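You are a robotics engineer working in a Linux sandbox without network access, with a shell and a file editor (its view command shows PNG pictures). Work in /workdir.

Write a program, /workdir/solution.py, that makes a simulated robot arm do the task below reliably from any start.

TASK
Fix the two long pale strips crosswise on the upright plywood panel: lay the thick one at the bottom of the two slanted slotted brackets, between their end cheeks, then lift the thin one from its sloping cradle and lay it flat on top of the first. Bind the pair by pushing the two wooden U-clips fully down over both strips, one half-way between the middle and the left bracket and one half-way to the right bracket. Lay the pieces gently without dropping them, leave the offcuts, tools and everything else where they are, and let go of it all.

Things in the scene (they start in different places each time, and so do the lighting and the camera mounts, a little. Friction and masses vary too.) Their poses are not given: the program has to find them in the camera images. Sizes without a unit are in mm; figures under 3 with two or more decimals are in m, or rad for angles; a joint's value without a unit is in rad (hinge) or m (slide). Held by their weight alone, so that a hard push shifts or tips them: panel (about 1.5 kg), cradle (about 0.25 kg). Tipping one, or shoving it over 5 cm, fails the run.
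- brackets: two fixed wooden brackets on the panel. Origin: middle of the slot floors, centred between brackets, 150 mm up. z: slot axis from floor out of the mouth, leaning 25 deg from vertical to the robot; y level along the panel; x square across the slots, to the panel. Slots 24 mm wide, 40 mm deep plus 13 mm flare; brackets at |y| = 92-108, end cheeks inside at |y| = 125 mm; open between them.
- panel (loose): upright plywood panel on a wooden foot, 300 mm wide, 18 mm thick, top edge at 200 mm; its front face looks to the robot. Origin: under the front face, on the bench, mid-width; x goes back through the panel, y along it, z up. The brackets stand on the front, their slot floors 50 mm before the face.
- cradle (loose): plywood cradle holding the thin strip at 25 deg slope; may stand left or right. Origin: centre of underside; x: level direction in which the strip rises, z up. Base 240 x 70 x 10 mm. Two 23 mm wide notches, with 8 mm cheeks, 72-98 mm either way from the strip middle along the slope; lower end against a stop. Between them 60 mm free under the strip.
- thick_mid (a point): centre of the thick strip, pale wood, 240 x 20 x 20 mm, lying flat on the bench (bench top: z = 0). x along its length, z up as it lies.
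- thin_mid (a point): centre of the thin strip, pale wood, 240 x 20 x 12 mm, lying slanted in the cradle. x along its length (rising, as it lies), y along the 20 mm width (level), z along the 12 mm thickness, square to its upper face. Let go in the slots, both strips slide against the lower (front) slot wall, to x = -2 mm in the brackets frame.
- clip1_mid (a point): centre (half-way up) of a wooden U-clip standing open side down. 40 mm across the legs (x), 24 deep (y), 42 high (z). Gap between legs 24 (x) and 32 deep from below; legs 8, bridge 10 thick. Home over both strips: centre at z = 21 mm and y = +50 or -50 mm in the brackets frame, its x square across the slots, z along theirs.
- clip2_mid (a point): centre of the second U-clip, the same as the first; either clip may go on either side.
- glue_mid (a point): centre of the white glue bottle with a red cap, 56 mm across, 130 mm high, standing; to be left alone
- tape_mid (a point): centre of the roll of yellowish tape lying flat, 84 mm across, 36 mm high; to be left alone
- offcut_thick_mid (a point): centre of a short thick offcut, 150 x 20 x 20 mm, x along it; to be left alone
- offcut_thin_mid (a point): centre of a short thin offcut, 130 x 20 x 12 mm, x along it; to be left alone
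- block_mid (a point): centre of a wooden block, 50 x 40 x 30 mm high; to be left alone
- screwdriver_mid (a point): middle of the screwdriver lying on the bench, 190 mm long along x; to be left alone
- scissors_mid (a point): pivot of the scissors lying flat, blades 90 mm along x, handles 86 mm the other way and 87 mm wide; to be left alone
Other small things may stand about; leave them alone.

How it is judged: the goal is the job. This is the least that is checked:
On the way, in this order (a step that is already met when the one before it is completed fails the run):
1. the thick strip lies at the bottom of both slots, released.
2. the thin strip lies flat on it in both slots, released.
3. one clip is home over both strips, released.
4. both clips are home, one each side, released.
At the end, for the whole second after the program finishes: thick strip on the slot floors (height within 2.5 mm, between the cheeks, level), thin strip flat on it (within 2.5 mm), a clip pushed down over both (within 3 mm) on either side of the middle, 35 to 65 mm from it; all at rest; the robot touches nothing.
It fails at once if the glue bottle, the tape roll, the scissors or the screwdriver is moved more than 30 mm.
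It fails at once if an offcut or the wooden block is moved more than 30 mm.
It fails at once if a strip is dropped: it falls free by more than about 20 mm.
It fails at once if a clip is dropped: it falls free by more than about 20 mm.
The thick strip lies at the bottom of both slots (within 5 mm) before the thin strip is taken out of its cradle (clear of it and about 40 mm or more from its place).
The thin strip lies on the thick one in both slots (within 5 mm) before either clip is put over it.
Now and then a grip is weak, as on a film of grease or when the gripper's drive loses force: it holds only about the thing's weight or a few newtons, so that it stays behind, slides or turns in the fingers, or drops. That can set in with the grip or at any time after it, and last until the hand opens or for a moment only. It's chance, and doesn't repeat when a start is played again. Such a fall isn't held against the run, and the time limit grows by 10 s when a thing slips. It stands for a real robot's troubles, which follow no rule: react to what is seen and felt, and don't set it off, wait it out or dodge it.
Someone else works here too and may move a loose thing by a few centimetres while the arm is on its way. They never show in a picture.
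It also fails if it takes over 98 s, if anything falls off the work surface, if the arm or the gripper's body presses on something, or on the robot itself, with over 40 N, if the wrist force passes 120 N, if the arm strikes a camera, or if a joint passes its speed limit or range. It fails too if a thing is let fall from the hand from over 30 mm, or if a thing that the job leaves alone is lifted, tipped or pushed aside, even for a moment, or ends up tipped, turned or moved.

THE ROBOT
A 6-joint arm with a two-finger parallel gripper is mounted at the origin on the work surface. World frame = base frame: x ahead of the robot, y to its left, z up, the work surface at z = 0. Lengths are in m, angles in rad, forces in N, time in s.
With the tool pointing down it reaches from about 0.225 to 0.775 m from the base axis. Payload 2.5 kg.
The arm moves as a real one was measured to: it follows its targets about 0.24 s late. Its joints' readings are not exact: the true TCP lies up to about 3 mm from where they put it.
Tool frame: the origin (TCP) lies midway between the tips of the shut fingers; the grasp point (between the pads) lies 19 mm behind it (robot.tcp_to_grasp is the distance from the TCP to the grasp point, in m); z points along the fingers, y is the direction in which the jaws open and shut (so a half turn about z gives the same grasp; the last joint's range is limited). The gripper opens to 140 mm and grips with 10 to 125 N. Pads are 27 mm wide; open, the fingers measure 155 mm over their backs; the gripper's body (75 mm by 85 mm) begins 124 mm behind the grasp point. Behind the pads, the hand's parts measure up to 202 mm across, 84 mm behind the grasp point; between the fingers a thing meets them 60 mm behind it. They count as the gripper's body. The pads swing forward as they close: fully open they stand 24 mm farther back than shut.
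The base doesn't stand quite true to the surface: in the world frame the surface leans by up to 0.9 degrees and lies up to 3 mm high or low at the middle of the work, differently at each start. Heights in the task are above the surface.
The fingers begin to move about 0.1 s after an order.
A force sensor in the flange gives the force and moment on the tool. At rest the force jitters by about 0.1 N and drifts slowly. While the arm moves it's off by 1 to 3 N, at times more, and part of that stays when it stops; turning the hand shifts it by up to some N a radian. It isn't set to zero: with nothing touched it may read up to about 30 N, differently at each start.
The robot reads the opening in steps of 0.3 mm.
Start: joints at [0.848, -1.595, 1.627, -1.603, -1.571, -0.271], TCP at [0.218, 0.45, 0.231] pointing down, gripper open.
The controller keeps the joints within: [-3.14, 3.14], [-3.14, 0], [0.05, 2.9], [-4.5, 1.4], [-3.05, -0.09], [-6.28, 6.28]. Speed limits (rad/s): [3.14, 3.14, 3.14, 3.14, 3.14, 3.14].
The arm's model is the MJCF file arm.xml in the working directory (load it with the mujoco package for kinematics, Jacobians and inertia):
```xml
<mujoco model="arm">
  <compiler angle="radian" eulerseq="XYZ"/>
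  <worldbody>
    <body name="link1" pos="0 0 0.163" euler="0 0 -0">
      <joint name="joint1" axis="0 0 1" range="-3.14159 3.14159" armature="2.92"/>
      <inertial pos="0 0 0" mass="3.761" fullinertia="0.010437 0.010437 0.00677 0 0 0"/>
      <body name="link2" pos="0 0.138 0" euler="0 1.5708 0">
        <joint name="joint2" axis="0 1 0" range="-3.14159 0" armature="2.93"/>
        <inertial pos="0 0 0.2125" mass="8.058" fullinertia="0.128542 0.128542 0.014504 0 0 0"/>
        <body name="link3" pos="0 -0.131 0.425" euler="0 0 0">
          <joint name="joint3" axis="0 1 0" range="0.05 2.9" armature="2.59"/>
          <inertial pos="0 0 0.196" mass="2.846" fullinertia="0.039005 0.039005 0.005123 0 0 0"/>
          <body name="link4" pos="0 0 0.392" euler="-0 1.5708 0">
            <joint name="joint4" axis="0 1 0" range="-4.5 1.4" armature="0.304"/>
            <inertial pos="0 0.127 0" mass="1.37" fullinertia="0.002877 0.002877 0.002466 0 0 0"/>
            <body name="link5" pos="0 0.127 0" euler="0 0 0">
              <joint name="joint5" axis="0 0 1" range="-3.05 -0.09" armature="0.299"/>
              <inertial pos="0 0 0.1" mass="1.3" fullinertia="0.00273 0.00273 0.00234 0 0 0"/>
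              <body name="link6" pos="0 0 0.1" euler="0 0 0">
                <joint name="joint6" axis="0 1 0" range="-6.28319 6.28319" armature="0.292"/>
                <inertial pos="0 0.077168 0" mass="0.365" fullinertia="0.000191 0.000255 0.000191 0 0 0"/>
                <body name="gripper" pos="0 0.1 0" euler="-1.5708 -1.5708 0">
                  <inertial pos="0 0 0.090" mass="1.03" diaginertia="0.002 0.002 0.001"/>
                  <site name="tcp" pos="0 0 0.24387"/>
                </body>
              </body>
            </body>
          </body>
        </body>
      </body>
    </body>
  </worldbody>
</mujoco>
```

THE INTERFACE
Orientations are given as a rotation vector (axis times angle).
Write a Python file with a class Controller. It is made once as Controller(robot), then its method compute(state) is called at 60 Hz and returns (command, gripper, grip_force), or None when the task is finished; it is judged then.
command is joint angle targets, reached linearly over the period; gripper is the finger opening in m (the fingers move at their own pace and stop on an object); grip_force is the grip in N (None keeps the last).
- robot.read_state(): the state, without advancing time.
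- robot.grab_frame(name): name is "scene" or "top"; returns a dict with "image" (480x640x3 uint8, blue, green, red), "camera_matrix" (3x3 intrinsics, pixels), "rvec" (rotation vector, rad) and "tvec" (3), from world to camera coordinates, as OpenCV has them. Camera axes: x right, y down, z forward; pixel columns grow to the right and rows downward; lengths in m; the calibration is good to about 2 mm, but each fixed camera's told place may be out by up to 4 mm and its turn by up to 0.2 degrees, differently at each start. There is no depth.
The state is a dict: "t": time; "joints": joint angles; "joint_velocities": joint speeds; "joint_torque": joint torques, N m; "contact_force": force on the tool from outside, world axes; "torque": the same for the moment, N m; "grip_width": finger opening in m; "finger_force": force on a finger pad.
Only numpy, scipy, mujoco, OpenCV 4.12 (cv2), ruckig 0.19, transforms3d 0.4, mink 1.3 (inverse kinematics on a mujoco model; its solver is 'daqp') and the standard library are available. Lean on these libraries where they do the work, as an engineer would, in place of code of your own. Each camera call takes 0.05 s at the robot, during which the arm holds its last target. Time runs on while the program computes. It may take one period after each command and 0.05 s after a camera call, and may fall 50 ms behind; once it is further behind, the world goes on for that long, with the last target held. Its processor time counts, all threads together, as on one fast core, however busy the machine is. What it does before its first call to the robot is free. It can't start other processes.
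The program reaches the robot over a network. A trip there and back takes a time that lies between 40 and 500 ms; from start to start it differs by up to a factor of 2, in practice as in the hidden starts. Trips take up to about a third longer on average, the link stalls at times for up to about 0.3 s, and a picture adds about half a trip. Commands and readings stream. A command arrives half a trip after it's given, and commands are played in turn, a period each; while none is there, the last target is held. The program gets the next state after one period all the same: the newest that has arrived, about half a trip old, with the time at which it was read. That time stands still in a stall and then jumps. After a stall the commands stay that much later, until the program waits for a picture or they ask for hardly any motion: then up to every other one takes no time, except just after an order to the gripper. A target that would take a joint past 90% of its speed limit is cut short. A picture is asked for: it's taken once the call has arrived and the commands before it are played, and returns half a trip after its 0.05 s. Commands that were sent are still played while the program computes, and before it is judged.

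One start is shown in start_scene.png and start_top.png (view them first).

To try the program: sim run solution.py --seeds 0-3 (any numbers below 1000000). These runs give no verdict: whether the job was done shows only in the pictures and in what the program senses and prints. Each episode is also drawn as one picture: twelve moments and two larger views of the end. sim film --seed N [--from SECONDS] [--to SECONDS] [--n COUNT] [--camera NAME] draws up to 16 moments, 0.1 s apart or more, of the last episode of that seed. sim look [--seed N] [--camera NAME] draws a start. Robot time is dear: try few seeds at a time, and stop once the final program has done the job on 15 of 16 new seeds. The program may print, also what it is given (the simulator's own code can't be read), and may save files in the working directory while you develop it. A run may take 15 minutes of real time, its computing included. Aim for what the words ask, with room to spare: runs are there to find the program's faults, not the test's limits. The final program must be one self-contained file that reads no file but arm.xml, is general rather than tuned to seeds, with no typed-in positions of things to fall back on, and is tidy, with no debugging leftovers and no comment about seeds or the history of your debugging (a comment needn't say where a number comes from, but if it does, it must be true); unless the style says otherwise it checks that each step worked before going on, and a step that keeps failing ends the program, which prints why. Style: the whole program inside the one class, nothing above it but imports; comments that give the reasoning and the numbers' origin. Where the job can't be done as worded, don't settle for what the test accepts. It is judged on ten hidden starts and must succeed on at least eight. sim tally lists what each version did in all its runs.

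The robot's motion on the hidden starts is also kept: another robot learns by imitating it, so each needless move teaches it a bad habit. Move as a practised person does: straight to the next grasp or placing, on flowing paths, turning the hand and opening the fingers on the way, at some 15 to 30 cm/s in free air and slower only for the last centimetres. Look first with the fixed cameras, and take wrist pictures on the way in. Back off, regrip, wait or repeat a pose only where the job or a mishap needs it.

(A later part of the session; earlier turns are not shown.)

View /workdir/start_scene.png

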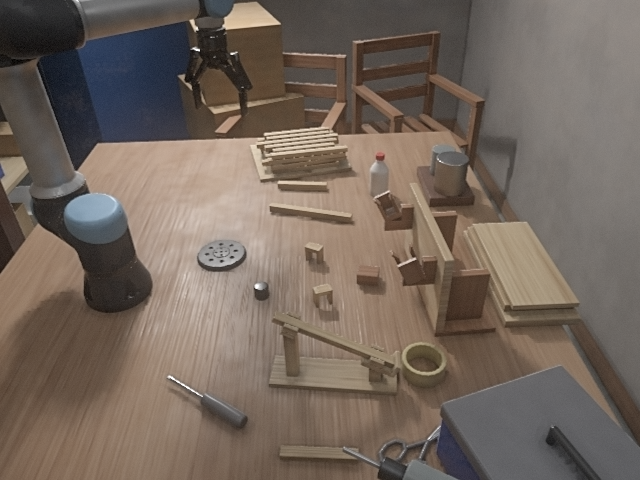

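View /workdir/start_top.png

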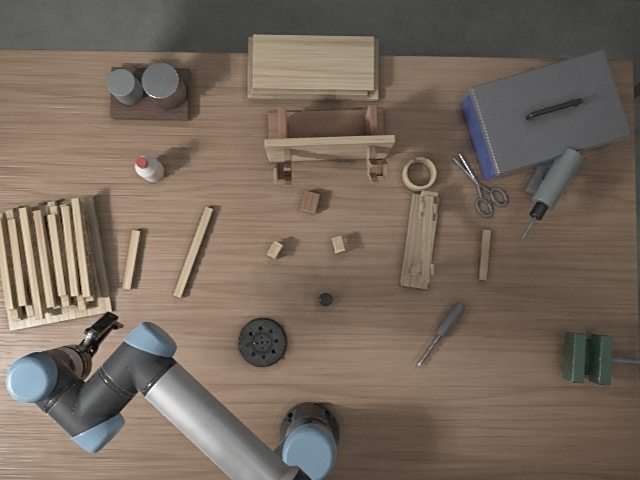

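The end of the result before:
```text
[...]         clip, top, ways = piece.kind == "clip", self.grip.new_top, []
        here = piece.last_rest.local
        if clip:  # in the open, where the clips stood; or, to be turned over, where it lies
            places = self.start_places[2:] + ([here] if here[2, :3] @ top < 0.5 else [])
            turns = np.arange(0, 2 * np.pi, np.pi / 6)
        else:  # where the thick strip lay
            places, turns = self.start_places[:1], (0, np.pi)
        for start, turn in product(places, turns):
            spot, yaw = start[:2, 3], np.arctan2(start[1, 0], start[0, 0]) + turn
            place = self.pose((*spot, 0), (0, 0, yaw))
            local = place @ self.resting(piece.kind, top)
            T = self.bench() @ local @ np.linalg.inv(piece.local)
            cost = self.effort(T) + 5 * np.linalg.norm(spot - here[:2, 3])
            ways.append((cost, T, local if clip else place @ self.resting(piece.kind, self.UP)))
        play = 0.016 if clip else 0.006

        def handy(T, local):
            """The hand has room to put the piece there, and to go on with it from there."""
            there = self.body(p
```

```bash
cd /workdir && sed -n '1035,$p' solution.py; sed -n 296,314p solution.py; cat dev/wrap.py; sim tally
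```

```bash
cd /workdir && sim run dev/run.py --seeds 26-29 2>&1 | cut -c1-200 | tail -120
```

```text
        else:
            raise self.Failure(f"the {piece.kind} does not go into its seat")
        yield from self.let_go(0.016)
        self.put(piece, self.brackets @ piece.home, self.panel)
        piece.done, piece.checked = True, False

    def set_down(self, piece):
        """Put a fallen piece back on the bench in a pose from which it can be taken properly."""
        clip, top, ways = piece.kind == "clip", self.grip.new_top, []
        here = piece.last_rest.local
        if clip:  # in the open, where the clips stood; or, to be turned over, where it lies
            places = self.start_places[2:] + ([here] if here[2, :3] @ top < 0.5 else [])
            turns = np.arange(0, 2 * np.pi, np.pi / 6)
        else:  # where the thick strip lay
            places, turns = self.start_places[:1], (0, np.pi)
        for start, turn in product(places, turns):
            spot, yaw = start[:2, 3], np.arctan2(start[1, 0], start[0, 0]) + turn
            place = self.pose((*spot, 0), (0, 0, yaw))
            local = place @ self.resting(piece.kind, top)
            T = self.bench() @ local @ np.linalg.inv(piece.local)
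            cost = self.effort(T) + 5 * np.linalg.norm(spot - here[:2, 3])
            ways.append((cost, T, local if clip else place @ self.resting(piece.kind, self.UP)))
        play = 0.016 if clip else 0.006

        def handy(T, local):
            """The hand has room to put the piece there, and to go on with it from there."""
            there = self.body(piece.kind, local)
            points = self.apply(self.world(there), there.shape.mids)
            return (self.distances(points, self.solids(self.things(piece))).min() > 0.01
                    and self.usable(T, self.grip.width + play, piece)
                    and any(self.usable(grip.pose, grip.opening, piece)
                            for grip in self.grips(there) if grip.cost < (0.1 if local[2, 2] > 0.9 else 5)))

        for _, T, local in sorted(ways, key=lambda way: way[0]):
            if handy(T, local):
                break
        else:
            raise self.Failure(f"there is no room to set the {piece.kind} down")
        yield from self.travel(self.pose(0.03 * self.UP) @ T, self.UP, self.lost)
        self.check_grip()
        yield from self.wait(0.2)  # for the force reading to settle
        if not (yield from self.lower(T, self.UP)):
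            raise self.Failure(f"something is in the way where the {piece.kind} is to be set down")
        yield from self.let_go(play)
        self.put(piece, local)
        piece.last_rest = copy(piece)

    def recover(self, piece):
        """Find a piece that got away, drawing the arm back for a clear view if need be."""
        slipped, self.held, self.squeeze = self.held is piece, None, self.SQUEEZE
        self.opening = max(self.opening, self.state["grip_width"] + 0.012)
        self.put(piece, piece.last_rest.local, piece.last_rest.parent, piece.last_rest.flat)
        piece.done = False
        if slipped:
            yield from self.wait(0.25)
            if self.seek(piece, everywhere=False):
                return
        # With the hand upright 0.26 m from the base, the arm hides nothing that it has worked on.
        now = self.tool_pose(self.target)
        back = self.pose(turn=np.cross(now[:3, 2], -self.UP)) @ now
        back[:3, 3] = *(0.26 * now[:2, 3] / np.linalg.norm(now[:2, 3])), 0.22
        yield from self.travel(back, np.zeros(3))
        for _ in range(2):
            if self.seek(piece, everywhere=True):
                return
            yield from self.wait(0.5)
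        raise self.Failure(f"the {piece.kind} can't be found")

    def job(self):
        self.survey()
        while True:
            piece = next((piece for piece in self.pieces if not piece.done), None)
            try:
                if piece is None:
                    if self.exit.any():
                        clear = self.pose(0.07 * self.exit) @ self.tool_pose(self.target)
                        self.exit = np.zeros(3)
                        yield from self.follow(self.path(clear), 0.2)
                    self.look(self.pieces[-1])
                    return
                piece.tries += 1
                if piece.tries > 6:
                    raise self.Failure(f"the {piece.kind} is still not in place after six tries")
                yield from self.pick(piece)
                yield from self.place(piece) if self.grip.new_top is None else self.set_down(piece)
            except self.Mishap as mishap:
                piece, what = mishap.args
                print(f"The {piece.kind} {what}.")
                yield from self.recover(piece)
        # Pale wood lit from above: an edge is brighter on the side of a face that looks up.
        # Without this, a strip's lower edges and its shadow pass for the strip.
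        faces = shape.faces @ T[:3, :3].T
        inward = -(faces[:, ::-1] * (faces[..., 2:] > 0.75)).sum(1)
        bright = np.sign(((self.project(P, mids + 0.001 * inward) - uv) * normal).sum(1).round(6))
        keep = self.in_sight(eye, mids, solids) & (length > 1.2)
        columns = dict(mids=mids, spans=spans, uv=uv, half=half, length=length, normal=normal,
                       bright=bright, votes=shape.votes)
        return self.Record(P=P, **{name: column[keep] for name, column in columns.items()})

    def sweep(self, field, P, mids, spans, bright, votes, shifts):
        """Summed agreement of segments with an edge field, for each of the shifts."""
        d = self.project(P, mids + spans) - self.project(P, mids)
        a = np.arctan2(-d[:, 0], d[:, 1])  # of the normal
        wanted = votes * np.array([np.cos(2 * a), np.sin(2 * a),
                                   0.5 * bright * np.cos(a), 0.5 * bright * np.sin(a)])
        h = (mids @ P[:, :3].T + P[:, 3]).astype(np.float32)
        g = (shifts @ P[:, :3].T).astype(np.float32)
        u, v, w = (g[:, k, None] + h[:, k] for k in range(3))


_Base=Controller
import time,pickle
np.set_printoptions(precision=1,suppress=True,linewidth=200)
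class Spy:
    def __init__(s,r,o): s.r=r;s.o=o;s.tcp_to_grasp=r.tcp_to_grasp
    def read_state(s): return s.r.read_state()
    def grab_frame(s,n):
        f=s.r.grab_frame(n);s.o._f[n]=f;return f
class Controller(_Base):
    def __init__(s,robot):
        s._f={};s._log=[];s._pics=[];s._tag='';s._msg=[];s._id='%06d'%(time.time_ns()//1000%1000000);s._n=0
        super().__init__(Spy(robot,s));print('log',s._id)
    def say(s,*a):
        m=' '.join(str(x) for x in ('%.1f'%s.state['t'],)+a).replace(' strip','');s._msg.append(m);print(m)
    def dump(s): pickle.dump(dict(log=s._log,pics=s._pics,msg=s._msg),open('/workdir/dev/data/r_%s.pkl'%s._id,'wb'))
    def compute(s,state):
        try: r=super().compute(state)
        except Exception: s.dump();raise
        if r is None: s.dump()
        else:
            s._log.append((s._tag,dict(state),s.target.copy(),s.opening))
            if s.held is not None and s.grip.sagging>8 and not s._n: s._n=1;s.say('SAG',s._tag)
            if s.held is None: s._n=0
        return r
    def snap(s,tag):
        s._pics.append(dict(tag=tag,frames=dict(s._f),state=dict(s.state),errors=s.errors.copy(),cov=s.error_cov.copy(),things=[(b.kind,s.world(b)) for b in s.things()]))
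    def survey(s):
        super().survey();s.snap('survey');s.say('survey',*['%s %.2f'%(b.kind,getattr(b,'support',0)) for b in s.things()])
    def look(s,w):
        W=s.world(w);l0=w.local;t=time.process_time()
        try: return super().look(w)
        finally:
            t=time.process_time()-t;s.snap(s._tag)
            d=(w.local-l0)[:3,3] if s.held is w else (s.world(w)-W)[:3,3]
            rot=np.degrees(s.turn_between(l0,w.local))
            s.say('#%d'%(len(s._pics)-1),s._tag,'cpu%.2f'%t,'pan %.2f/%.2f'%(s.panel.score,s.panel.support),'%.2f/%.2f'%(getattr(w,'score',0),w.support),'d',d*1000,rot,*['| %s %.2f %s'%(p.kind,p.support,s.seat_error(p)*1000) for p in s.pieces if p.parent is s.panel][-2:])
    def seek(s,p,everywhere):
        t=time.process_time();r=super().seek(p,everywhere);s.snap('seek');W=s.world(p)
        s.say('#%d'%(len(s._pics)-1),'seek',p.kind,everywhere,r,'cpu%.2f'%(time.process_time()-t),'%.2f'%p.support,W[:3,3]*1000,'up',W[2,:3],'flat',p.flat,'done',p.done);s.dump();return r
    def pick(s,p):
        s._tag='pick '+p.kind
        yield from super().pick(p)
        if s.grip.cost: s.say('grip cost %.1f'%s.grip.cost,s.grip.new_top,s.grip.pose[:3,2])
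        s._tag='carry '+p.kind
    def recover(s,p):
        s.say('RECOVER from',s._tag);s._tag='recover';yield from super().recover(p)
    def lower(s,goal,up):
        p=s.held;s._tag='lower '+p.kind;n=len(s._log);r=yield from super().lower(goal,up)
        S=s.slots();L=s._log[n:]
        M=np.array([(l[1]['torque']-L[0][1]['torque'])@S[:3,:3] for l in L]);F=np.array([(l[1]['contact_force']-L[0][1]['contact_force'])@S[:3,:3] for l in L])
        k=max(5,len(L)-15)
        s.say('   lower',r,'gap %.1f'%((s.tool_pose(s.state['joints'])-goal)[:3,3]@up*1000),'My %.2f..%.2f'%(M[:k,1].min(),M[:k,1].max()),'Fz %.1f %.1f'%(F[:k,2].max(),F[-1,2]))
        s._tag='after '+p.kind
        return r
version 1, dev/cap.py: 2 runs, on seeds 0-1; peak wrist force 0 N, highest fall 0 mm, largest shift of a thing to be left alone 0 mm
version 2, dev/cap.py: 22 runs, on seeds 2-23; peak wrist force 0 N, highest fall 0 mm, largest shift of a thing to be left alone 0 mm
version 3, dev/e1.py: 2 runs, on seeds 1-2; peak wrist force 38 N, highest fall 244 mm, largest shift of a thing to be left alone 4 mm
version 4, dev/run.py: 3 runs, on seeds 1-3; peak wrist force 120 N, highest fall 0 mm, largest shift of a thing to be left alone 6 mm
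version 5, dev/run.py: 4 runs, on seeds 3-6; peak wrist force 33 N, highest fall 0 mm, largest shift of a thing to be left alone 0 mm
version 6, dev/run.py: 6 runs, on seeds 5,7-11; peak wrist force 36 N, highest fall 0 mm, largest shift of a thing to be left alone 1 mm
version 7, dev/inj.py: 1 runs, on seeds 12; peak wrist force 22 N, highest fall 143 mm, largest shift of a thing to be left alone 0 mm
version 8, dev/inj.py: 4 runs, on seeds 13-16; peak wrist force 15 N, highest fall 153 mm, largest shift of a thing to be left alone 0 mm
version 9, dev/inj.py: 4 runs, on seeds 13-16; peak wrist force 27 N, highest fall 117 mm, largest shift of a thing to be left alone 1 mm
version 10, dev/inj.py: 4 runs, on seeds 16-19; peak wrist force 73 N, highest fall 135 mm, largest shift of a thing to be left alone 18 mm
version 11, dev/inj.py: 6 runs, on seeds 20-25; peak wrist force 34 N, highest fall 228 mm, largest shift of a thing to be left alone 6 mm
The program as it stands hasn't run.
```

```text
seed 26: ran (38.25 s, 2.11 s of it while the program computed)
  peaks (forces smoothed over 0.04 s; joint_speed as a share of its limit): {'wrist_N': 16.91, 'joint_speed': 0.58}
  printed:
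    log 104266
    0.3 survey panel 0.67 cradle 0.64 thick 0.74 thin 0.67 clip 0.74 clip 0.72 block 0.00 bottle 0.00
    5.2 #1 pick thick cpu0.08 pan 0.46/0.69 0.59/0.71 d [ 3.1 -1.9 -1.4] [-0.   0.   0.1]
    9.3 #2 carry thick cpu0.07 pan 0.40/0.69 0.48/0.64 d [ 0.1 -0.2 -1. ] [0. 0. 0.]
    11.2    lower True gap 0.9 My 0.00..0.05 Fz 2.0 4.5
    13.9 #3 pick thin cpu0.17 pan 0.41/0.69 0.00/0.74 d [ 4.9 -1.8  0.8] [-0.  -0.1  0.1] | thick 0.65 [ 0.5  0.2 -0.2]
    18.0 #4 carry thin cpu0.07 pan 0.41/0.70 0.50/0.63 d [-0.4 -0.1  0.5] [-0.   0.5  0. ] | thick 0.54 [ 1.1 -0.4 -0.3]
    19.6    lower True gap 0.4 My 0.00..0.05 Fz 1.2 1.1
    21.7 #5 pick clip cpu0.08 pan 0.43/0.69 0.43/0.67 d [ 4.1 -2.  -0.1] [ 0.  -0.  -2.4] | thick 0.54 [ 0.7 -0.6 -0.1] | thin 0.76 [ 0.2 -0.4 -0.1]
    25.2 #6 carry clip cpu0.06 pan 0.46/0.70 0.22/0.72 d [-0.   0.   0.2] [-0.  0. -0.] | thick 0.57 [ 0.5 -0.3  0. ] | thin 0.68 [ 0.1 -0.4 -0.3]
    27.1    lower True gap 0.1 My 0.00..0.10 Fz 1.4 0.6
    29.6 #7 pick clip cpu0.08 pan 0.47/0.72 0.44/0.69 d [ 4.  -2.2  0. ] [-0.   0.  -0.9] | thin 0.66 [ 0.3 -0.3 -0.4] | clip 0.78 [-1.6  0.1 -0.3]
    33.6 #8 carry clip cpu0.06 pan 0.46/0.72 0.30/0.69 d [-0.1  0.   0.2] [ 0.  0. -0.] | thin 0.62 [-0.  -0.2 -0.6] | clip 0.78 [-1.5  0.1  0.1]
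    35.5    lower True gap -0.6 My 0.00..0.19 Fz 0.8 6.5
    36.8 #9 after clip cpu0.07 pan 0.48/0.71 0.21/0.52 d [-2.1 -3.2 -1.5] [-1.6 -0.  -0.7] | clip 0.77 [-1.7 -0.7  0.1] | clip 0.52 [-3.4 -3.1 -0.1]
seed 27: ran (38.09 s, 2.19 s of it while the program computed)
  peaks (forces smoothed over 0.04 s; joint_speed as a share of its limit): {'wrist_N': 13.69, 'joint_speed': 0.52}; upsets: ['thick_strip was moved 32 mm at 2.5 s']
  printed:
    log 144713
    0.3 survey panel 0.68 cradle 0.61 thick 0.72 thin 0.57 clip 0.72 clip 0.79 block 0.00 bottle 0.00
    4.0 #1 pick thick cpu0.08 pan 0.50/0.68 0.60/0.78 d [-28.3  20.7   1.5] [-0.  -0.  -0.1]
    8.6 #2 carry thick cpu0.07 pan 0.43/0.70 0.41/0.63 d [ 0.   0.2 -0.8] [ 0.  -0.1 -0.1]
    10.7    lower True gap -0.3 My 0.00..0.13 Fz 1.5 1.8
    13.8 #3 pick thin cpu0.19 pan 0.47/0.69 0.00/0.62 d [-0.3  0.   0.3] [-0.  -0.   0.1] | thick 0.75 [ 0.2 -0.1 -0.1]
    18.1 #4 carry thin cpu0.06 pan 0.43/0.71 0.58/0.69 d [ 0.5  0.1 -0.1] [ 0.  -0.1 -0. ] | thick 0.62 [ 0.1 -0.8 -0. ]
    19.7    lower True gap 0.9 My -0.02..0.02 Fz 1.9 1.8
    21.9 #5 pick clip cpu0.07 pan 0.45/0.68 0.55/0.70 d [-0.6  0.9 -0.5] [ 0.  -0.  -1.5] | thick 0.49 [-0.4 -0.6  0.1] | thin 0.73 [ 0.2  0.5 -0.1]
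    25.7 #6 carry clip cpu0.06 pan 0.46/0.68 0.24/0.62 d [-0.2 -0.1  0.1] [ 0.1 -0.  -0. ] | thick 0.56 [-0.3 -0.5  0.1] | thin 0.71 [ 0.4  0.4 -0.1]
    27.4    lower True gap -0.4 My 0.00..0.10 Fz 1.2 0.4
    29.7 #7 pick clip cpu0.08 pan 0.47/0.68 0.46/0.74 d [-0.8  0.7 -0.1] [ 0.  -0.  -1.5] | thin 0.71 [ 0.3  0.8 -0.1] | clip 0.75 [-1.6  0.3 -0.2]
    33.5 #8 carry clip cpu0.06 pan 0.48/0.70 0.28/0.59 d [ 0.2 -0.   0.5] [-0. -0. -0.] | thin 0.67 [ 0.5  0.7 -0.1] | clip 0.75 [-1.6  0.4  0.1]
    35.3    lower True gap -0.6 My 0.00..0.15 Fz 1.0 0.7
    36.6 #9 after clip cpu0.07 pan 0.44/0.70 0.32/0.57 d [ 0.4 -0.1 -0.3] [ 1.6 -0.1  0.8] | clip 0.75 [-1.6  0.2 -0.2] | clip 0.57 [-0.8  0.  -0. ]
seed 28: ran (37.93 s, 2.33 s of it while the program computed)
  peaks (forces smoothed over 0.04 s; joint_speed as a share of its limit): {'wrist_N': 15.65, 'joint_speed': 0.59}
  printed:
    log 118994
    0.3 survey panel 0.68 cradle 0.64 thick 0.79 thin 0.67 clip 0.74 clip 0.65 block 0.00 bottle 0.00
    5.4 #1 pick thick cpu0.08 pan 0.44/0.68 0.64/0.72 d [ 2.9 -0.7 -0.4] [-0.  -0.  -0.1]
    9.4 #2 carry thick cpu0.07 pan 0.39/0.68 0.36/0.57 d [ 0.6  0.2 -3.4] [ 0.  -0.3 -0. ]
    11.3    lower True gap 1.5 My -0.10..0.04 Fz 1.7 2.5
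    14.1 #3 pick thin cpu0.19 pan 0.37/0.65 0.00/0.71 d [ 3.9 -3.6  2.5] [ 0.  -0.2 -0.1] | thick 0.83 [ 0.2  0.9 -0. ]
    18.3 #4 carry thin cpu0.07 pan 0.38/0.68 0.49/0.70 d [ 2.9  0.  -1.2] [ 0.  -0.7 -0. ] | thick 0.59 [-0.   0.5  0.1]
    19.7    lower True gap 2.5 My 0.00..0.09 Fz 1.3 6.1
    21.9 #5 pick clip cpu0.08 pan 0.40/0.67 0.48/0.70 d [ 4.  -2.7 -0.1] [ 0.  -0.  -1.3] | thick 0.50 [-0.4  0.5  0.2] | thin 0.73 [0.3 2.2 0.1]
    25.6 #6 carry clip cpu0.06 pan 0.41/0.69 0.28/0.64 d [ 0.  -0.   6.9] [ 0.  -0.7 -0. ] | thick 0.52 [-0.2  1.3  0.1] | thin 0.65 [ 0.4  1.9 -0. ]
    27.3    lower True gap -0.6 My 0.00..0.11 Fz 2.6 6.7
    29.5 #7 pick clip cpu0.07 pan 0.43/0.68 0.36/0.56 d [ 2.9 -2.9  0.1] [-0.   0.   0.4] | thin 0.73 [0.4 2.5 0. ] | clip 0.75 [-1.5 -0.5 -0.3]
    33.2 #8 carry clip cpu0.06 pan 0.41/0.68 0.24/0.58 d [ 0.2  0.1 -0.1] [-0. -0.  0.] | thin 0.74 [0.5 2.5 0.1] | clip 0.76 [-1.7 -0.7 -0.3]
    35.1    lower True gap -0.9 My 0.00..0.09 Fz 1.1 6.5
    36.5 #9 after clip cpu0.07 pan 0.39/0.67 0.34/0.63 d [-0.2 -0.7 -1. ] [1.6 0.  0.7] | clip 0.73 [-1.5 -0.6 -0.2] | clip 0.63 [-1.5 -0.3 -0.5]
seed 29: ran (38.45 s, 2.21 s of it while the program computed)
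  peaks (forces smoothed over 0.04 s; joint_speed as a share of its limit): {'wrist_N': 22.59, 'joint_speed': 0.6}
  printed:
    log 070107
    0.2 survey panel 0.68 cradle 0.57 thick 0.70 thin 0.57 clip 0.72 clip 0.78 block 0.00 bottle 0.00
    3.7 #1 pick thick cpu0.08 pan 0.43/0.70 0.70/0.69 d [-0.1  2.5  1.8] [-0.   0.  -0.2]
    7.7 #2 carry thick cpu0.07 pan 0.40/0.69 0.46/0.64 d [ 1.6 -0.1 -1.6] [ 0.   0.8 -0. ]
    9.7    lower True gap 1.5 My 0.00..0.05 Fz 1.4 3.9
    13.1 #3 pick thin cpu0.17 pan 0.44/0.70 0.00/0.61 d [0.4 1.1 0.3] [-0.1 -0.2  0.1] | thick 0.73 [ 0.3 -0.1 -0.2]
    17.5 #4 carry thin cpu0.07 pan 0.38/0.69 0.57/0.72 d [-0.8 -0.1 -0.5] [-0. -0.  0.] | thick 0.73 [ 0.6 -0.5 -0.5]
    19.1    lower True gap 0.8 My -0.02..0.02 Fz 1.0 0.6
    21.1 #5 pick clip cpu0.08 pan 0.40/0.69 0.44/0.68 d [ 0.6  1.  -0.2] [-0.   0.  -1.5] | thick 0.64 [ 0.   0.  -0.4] | thin 0.79 [ 0.5  0.5 -0.2]
    23.3 SAG carry clip
    24.8 #6 carry clip cpu0.06 pan 0.40/0.69 0.21/0.62 d [-0.1 -0.   0. ] [ 0.  0. -0.] | thick 0.70 [-0.2  0.2 -0.3] | thin 0.70 [ 0.5  0.6 -0.2]
    27.4    lower True gap -6.8 My 0.00..0.24 Fz 1.1 0.2
    29.5 #7 pick clip cpu0.07 pan 0.41/0.69 0.52/0.73 d [0.2 1.  0. ] [0.  0.  0.2] | thin 0.76 [ 0.5  0.6 -0.2] | clip 0.72 [-1.5 -0.2 -0.4]
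    33.1 #8 carry clip cpu0.06 pan 0.39/0.69 0.18/0.63 d [-0.6 -0.1  0.3] [ 0.  0. -0.] | thin 0.66 [0.6 0.6 0. ] | clip 0.75 [-1.6 -0.  -0.5]
    33.3 SAG lower clip
    35.6    lower True gap -6.4 My 0.00..0.14 Fz 2.3 1.7
    37.0 #9 after clip cpu0.06 pan 0.40/0.70 0.38/0.68 d [-1.6  0.3 -1. ] [1.5 0.1 0.8] | clip 0.69 [-1.3 -0.  -0.4] | clip 0.68 [-1.8 -0.1 -0.2]
seed 26 drawn, picture: /workdir/pics/film_62_26.png
seed 27 drawn, picture: /workdir/pics/film_62_27.png
seed 28 drawn, picture: /workdir/pics/film_62_28.png
seed 29 drawn, picture: /workdir/pics/film_62_29.png
4 run
```

View /workdir/pics/film_62_26.png

```bash
cd /workdir && cat dev/lib.py | head -80; python -c "import matplotlib; print(matplotlib.__version__)"
```

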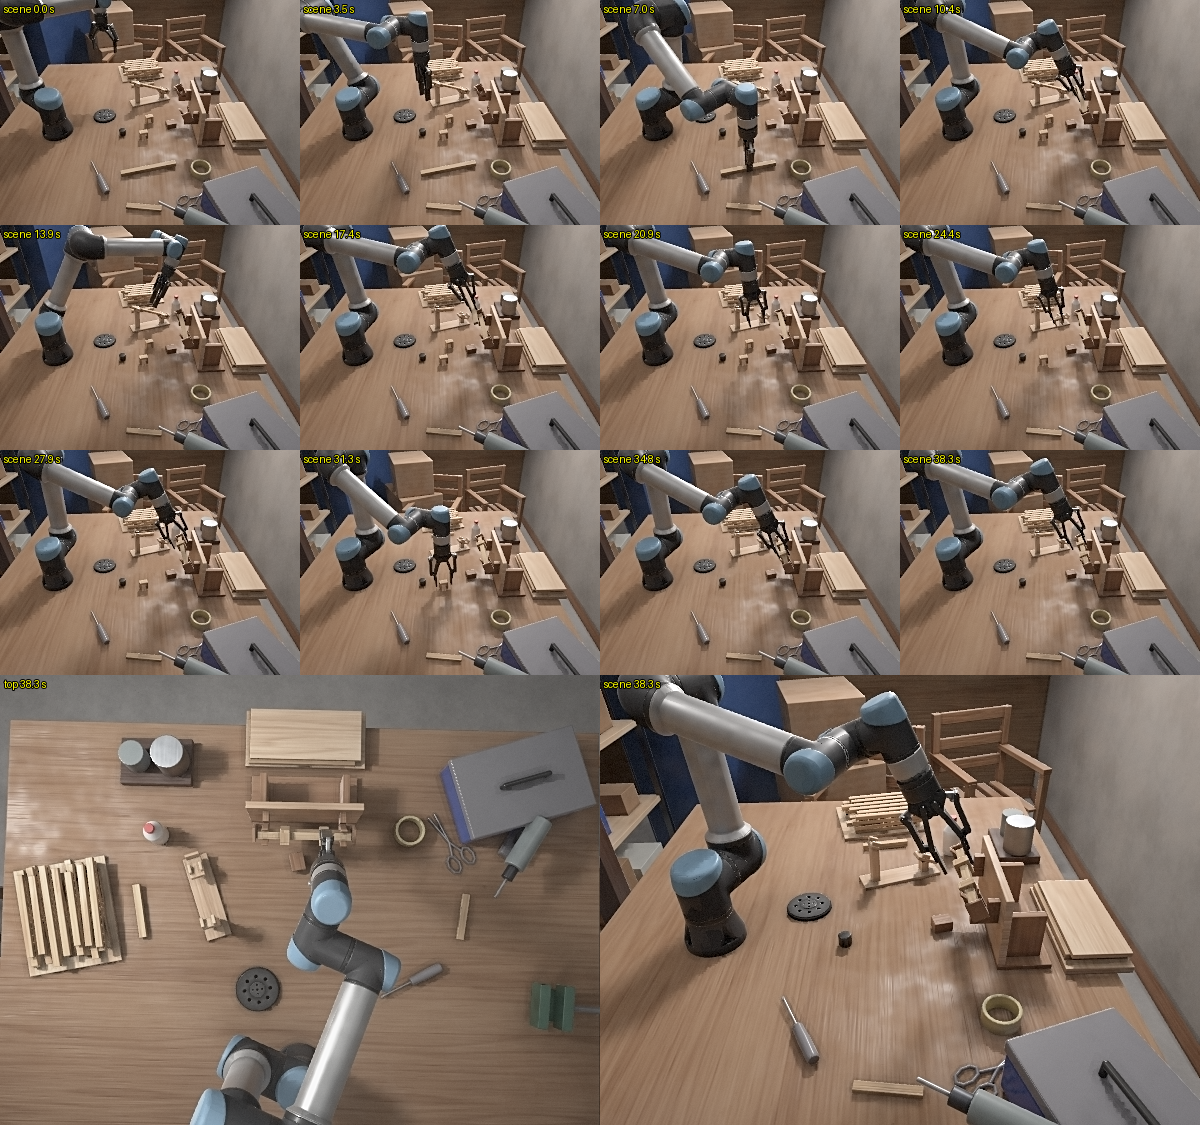

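```text
import pickle,cv2,numpy as np,time
cv2.setNumThreads(1)
np.set_printoptions(precision=2,suppress=True,linewidth=180)
exec(open('../solution.py').read())
def load(i): return pickle.load(open(f'data/s{i}.pkl','rb'))
def new():
    c=Controller.__new__(Controller); c.build_shapes(); c.start_calibration(); c.load_arm(); return c
def overlay(c,view,img,bodies,others=(),roi=None,z=5,pad=12,gain=1.3,centre=None,size=None):
    sol=c.solids([*bodies,*others]); E=[c.edges(view,b,sol) for b in bodies]
    if roi is None:
        uv=np.concatenate([e.uv for e in E]); m=(uv.min(0)+uv.max(0))/2 if centre is None else c.project(E[0].P,centre)
        s=np.array(size) if size is not None else uv.max(0)-uv.min(0)+2*pad
        roi=np.r_[m-s/2,s].astype(int)
    M=np.array([[1/z,0,roi[0]],[0,1/z,roi[1]]],float)
    out=cv2.warpAffine(np.clip(img*gain,0,255).astype('uint8'),M,(int(roi[2]*z),int(roi[3]*z)),flags=cv2.INTER_CUBIC|cv2.WARP_INVERSE_MAP)
    for e in E:
        for u,h in zip(e.uv,e.half):
            a,b=[tuple(np.rint((u+s*.6*h-roi[:2])*z*16).astype(int).tolist()) for s in(-1,1)]
            cv2.line(out,a,b,(255,255,0),1,cv2.LINE_AA,4)
    return out
def tile(ims,n):
    h=max(i.shape[0] for i in ims);w=max(i.shape[1] for i in ims)
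    ims=[cv2.copyMakeBorder(i,0,h-i.shape[0],0,w-i.shape[1],0) for i in ims]
    while len(ims)%n: ims.append(ims[0]*0)
    return np.vstack([np.hstack(ims[i:i+n]) for i in range(0,len(ims),n)])
FLAT=[.01,.01,1e-4,1e-4,1e-4,.1]
def plane(c,view,img,T,o,u,v,ur,vr,z=6):
    "rectified image of plane o+a u+b v (mm, frame T)"
    P=c.camera(view)[0]@T; o,u,v=(np.array(k,float)/1000 for k in(o,u,v))
    H=np.c_[P[:,:3]@u/z,-P[:,:3]@v/z,P@np.r_[o+ur[0]*u+vr[1]*v,1]]
    return cv2.warpPerspective(img.astype('float32'),H,(int((ur[1]-ur[0])*z),int((vr[1]-vr[0])*z)),flags=cv2.INTER_CUBIC|cv2.WARP_INVERSE_MAP)
def grid(im,ur,vr,z=6,gain=1.4,step=10):
    im=np.clip(im*gain,0,255).astype('uint8').copy()
    for a in range(-300,300,step):
        if ur[0]<=a<ur[1]: cv2.putText(im,str(a),(int((a-ur[0])*z)-10,12),0,.38,(255,255,0),1)
        if vr[0]<a<=vr[1]: cv2.putText(im,str(a),(0,int((vr[1]-a)*z)+4),0,.38,(255,255,0),1)
        for b in range(-300,300,step): cv2.circle(im,(int((a-ur[0])*z),int((vr[1]-b)*z)),1,(255,255,0),-1)
    return im
def run(id): return pickle.load(open(f'data/r_{id}.pkl','rb'))
def restore(P):
    c=new();c.errors=P['errors'];c.error_cov=P['cov'];c.state=P['state']
    B=[c.body(k,np.linalg.inv(c.bench())@W) for k,W in P['things']]
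    return c,B,[c.develop(n,P['frames'][n]) for n in('top','scene')]
def show(id,ks,size=(150,130),z=4,out='/tmp/a.png',at=None):
    ims=[]
    for k in ks:
        P=run(id)['pics'][k];c,B,V=restore(P);h=c.hand()
        for v,n in zip(V,('top','scene')):
            ims.append(overlay(c,v,P['frames'][n]['image'],[*B,h],z=z,gain=1.15,centre=c.world(h if at is None else B[at])[:3,3],size=size))
    if out: cv2.imwrite(out,tile(ims,2 if len(ims)<6 else 4))
    return ims
def trace(id,t0,t1,step=3):
    c=new()
    for tag,s,q,o in run(id)['log'][::step]:
        if t0<=s['t']<=t1: print(tag,'%.2f'%s['t'],c.tool_pose(q)[:3,3]*1000,c.tool_pose(s['joints'])[:3,3]*1000,s['contact_force'],s['torque'],'%.1f %.1f %.1f'%(o*1000,s['grip_width']*1000,s['finger_force']))
def contact(id,step=3,tail=50):
    R=run(id);L=R['log'];i=0
    while i<len(L):
        if L[i][0].startswith('lower'):
            j=i
            while j<len(L) and L[j][0]==L[i][0]: j+=1
            P=[p for p in R['pics'] if p['state']['t']<=L[i][1]['t']][-1];c=new();c.errors=P['errors'];S=P['things'][0][1]@c.brackets
            print(L[i][0],j-i)
            for k in range(max(i,j-tail),min(len(L),j+24),step):
                _,s,q,o=L[k];print('  ',k-j,'%.2f'%s['t'],c.apply(np.linalg.inv(S),c.tool_pose(q)[:3,3])*1000,c.apply(np.linalg.inv(S),c.tool_pose(s['joints'])[:3,3])*1000,(s['contact_force']-L[i][1]['contact_force'])@S[:3,:3],(s['torque']-L[i][1]['torque'])@S[:3,:3],round(s['grip_width']*1000,1))
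            i=j
        else: i+=1
Traceback (most recent call last):
  File "<string>", line 1, in <module>
    import matplotlib; print(matplotlib.__version__)
    ^^^^^^^^^^^^^^^^^
ModuleNotFoundError: No module named 'matplotlib'
```

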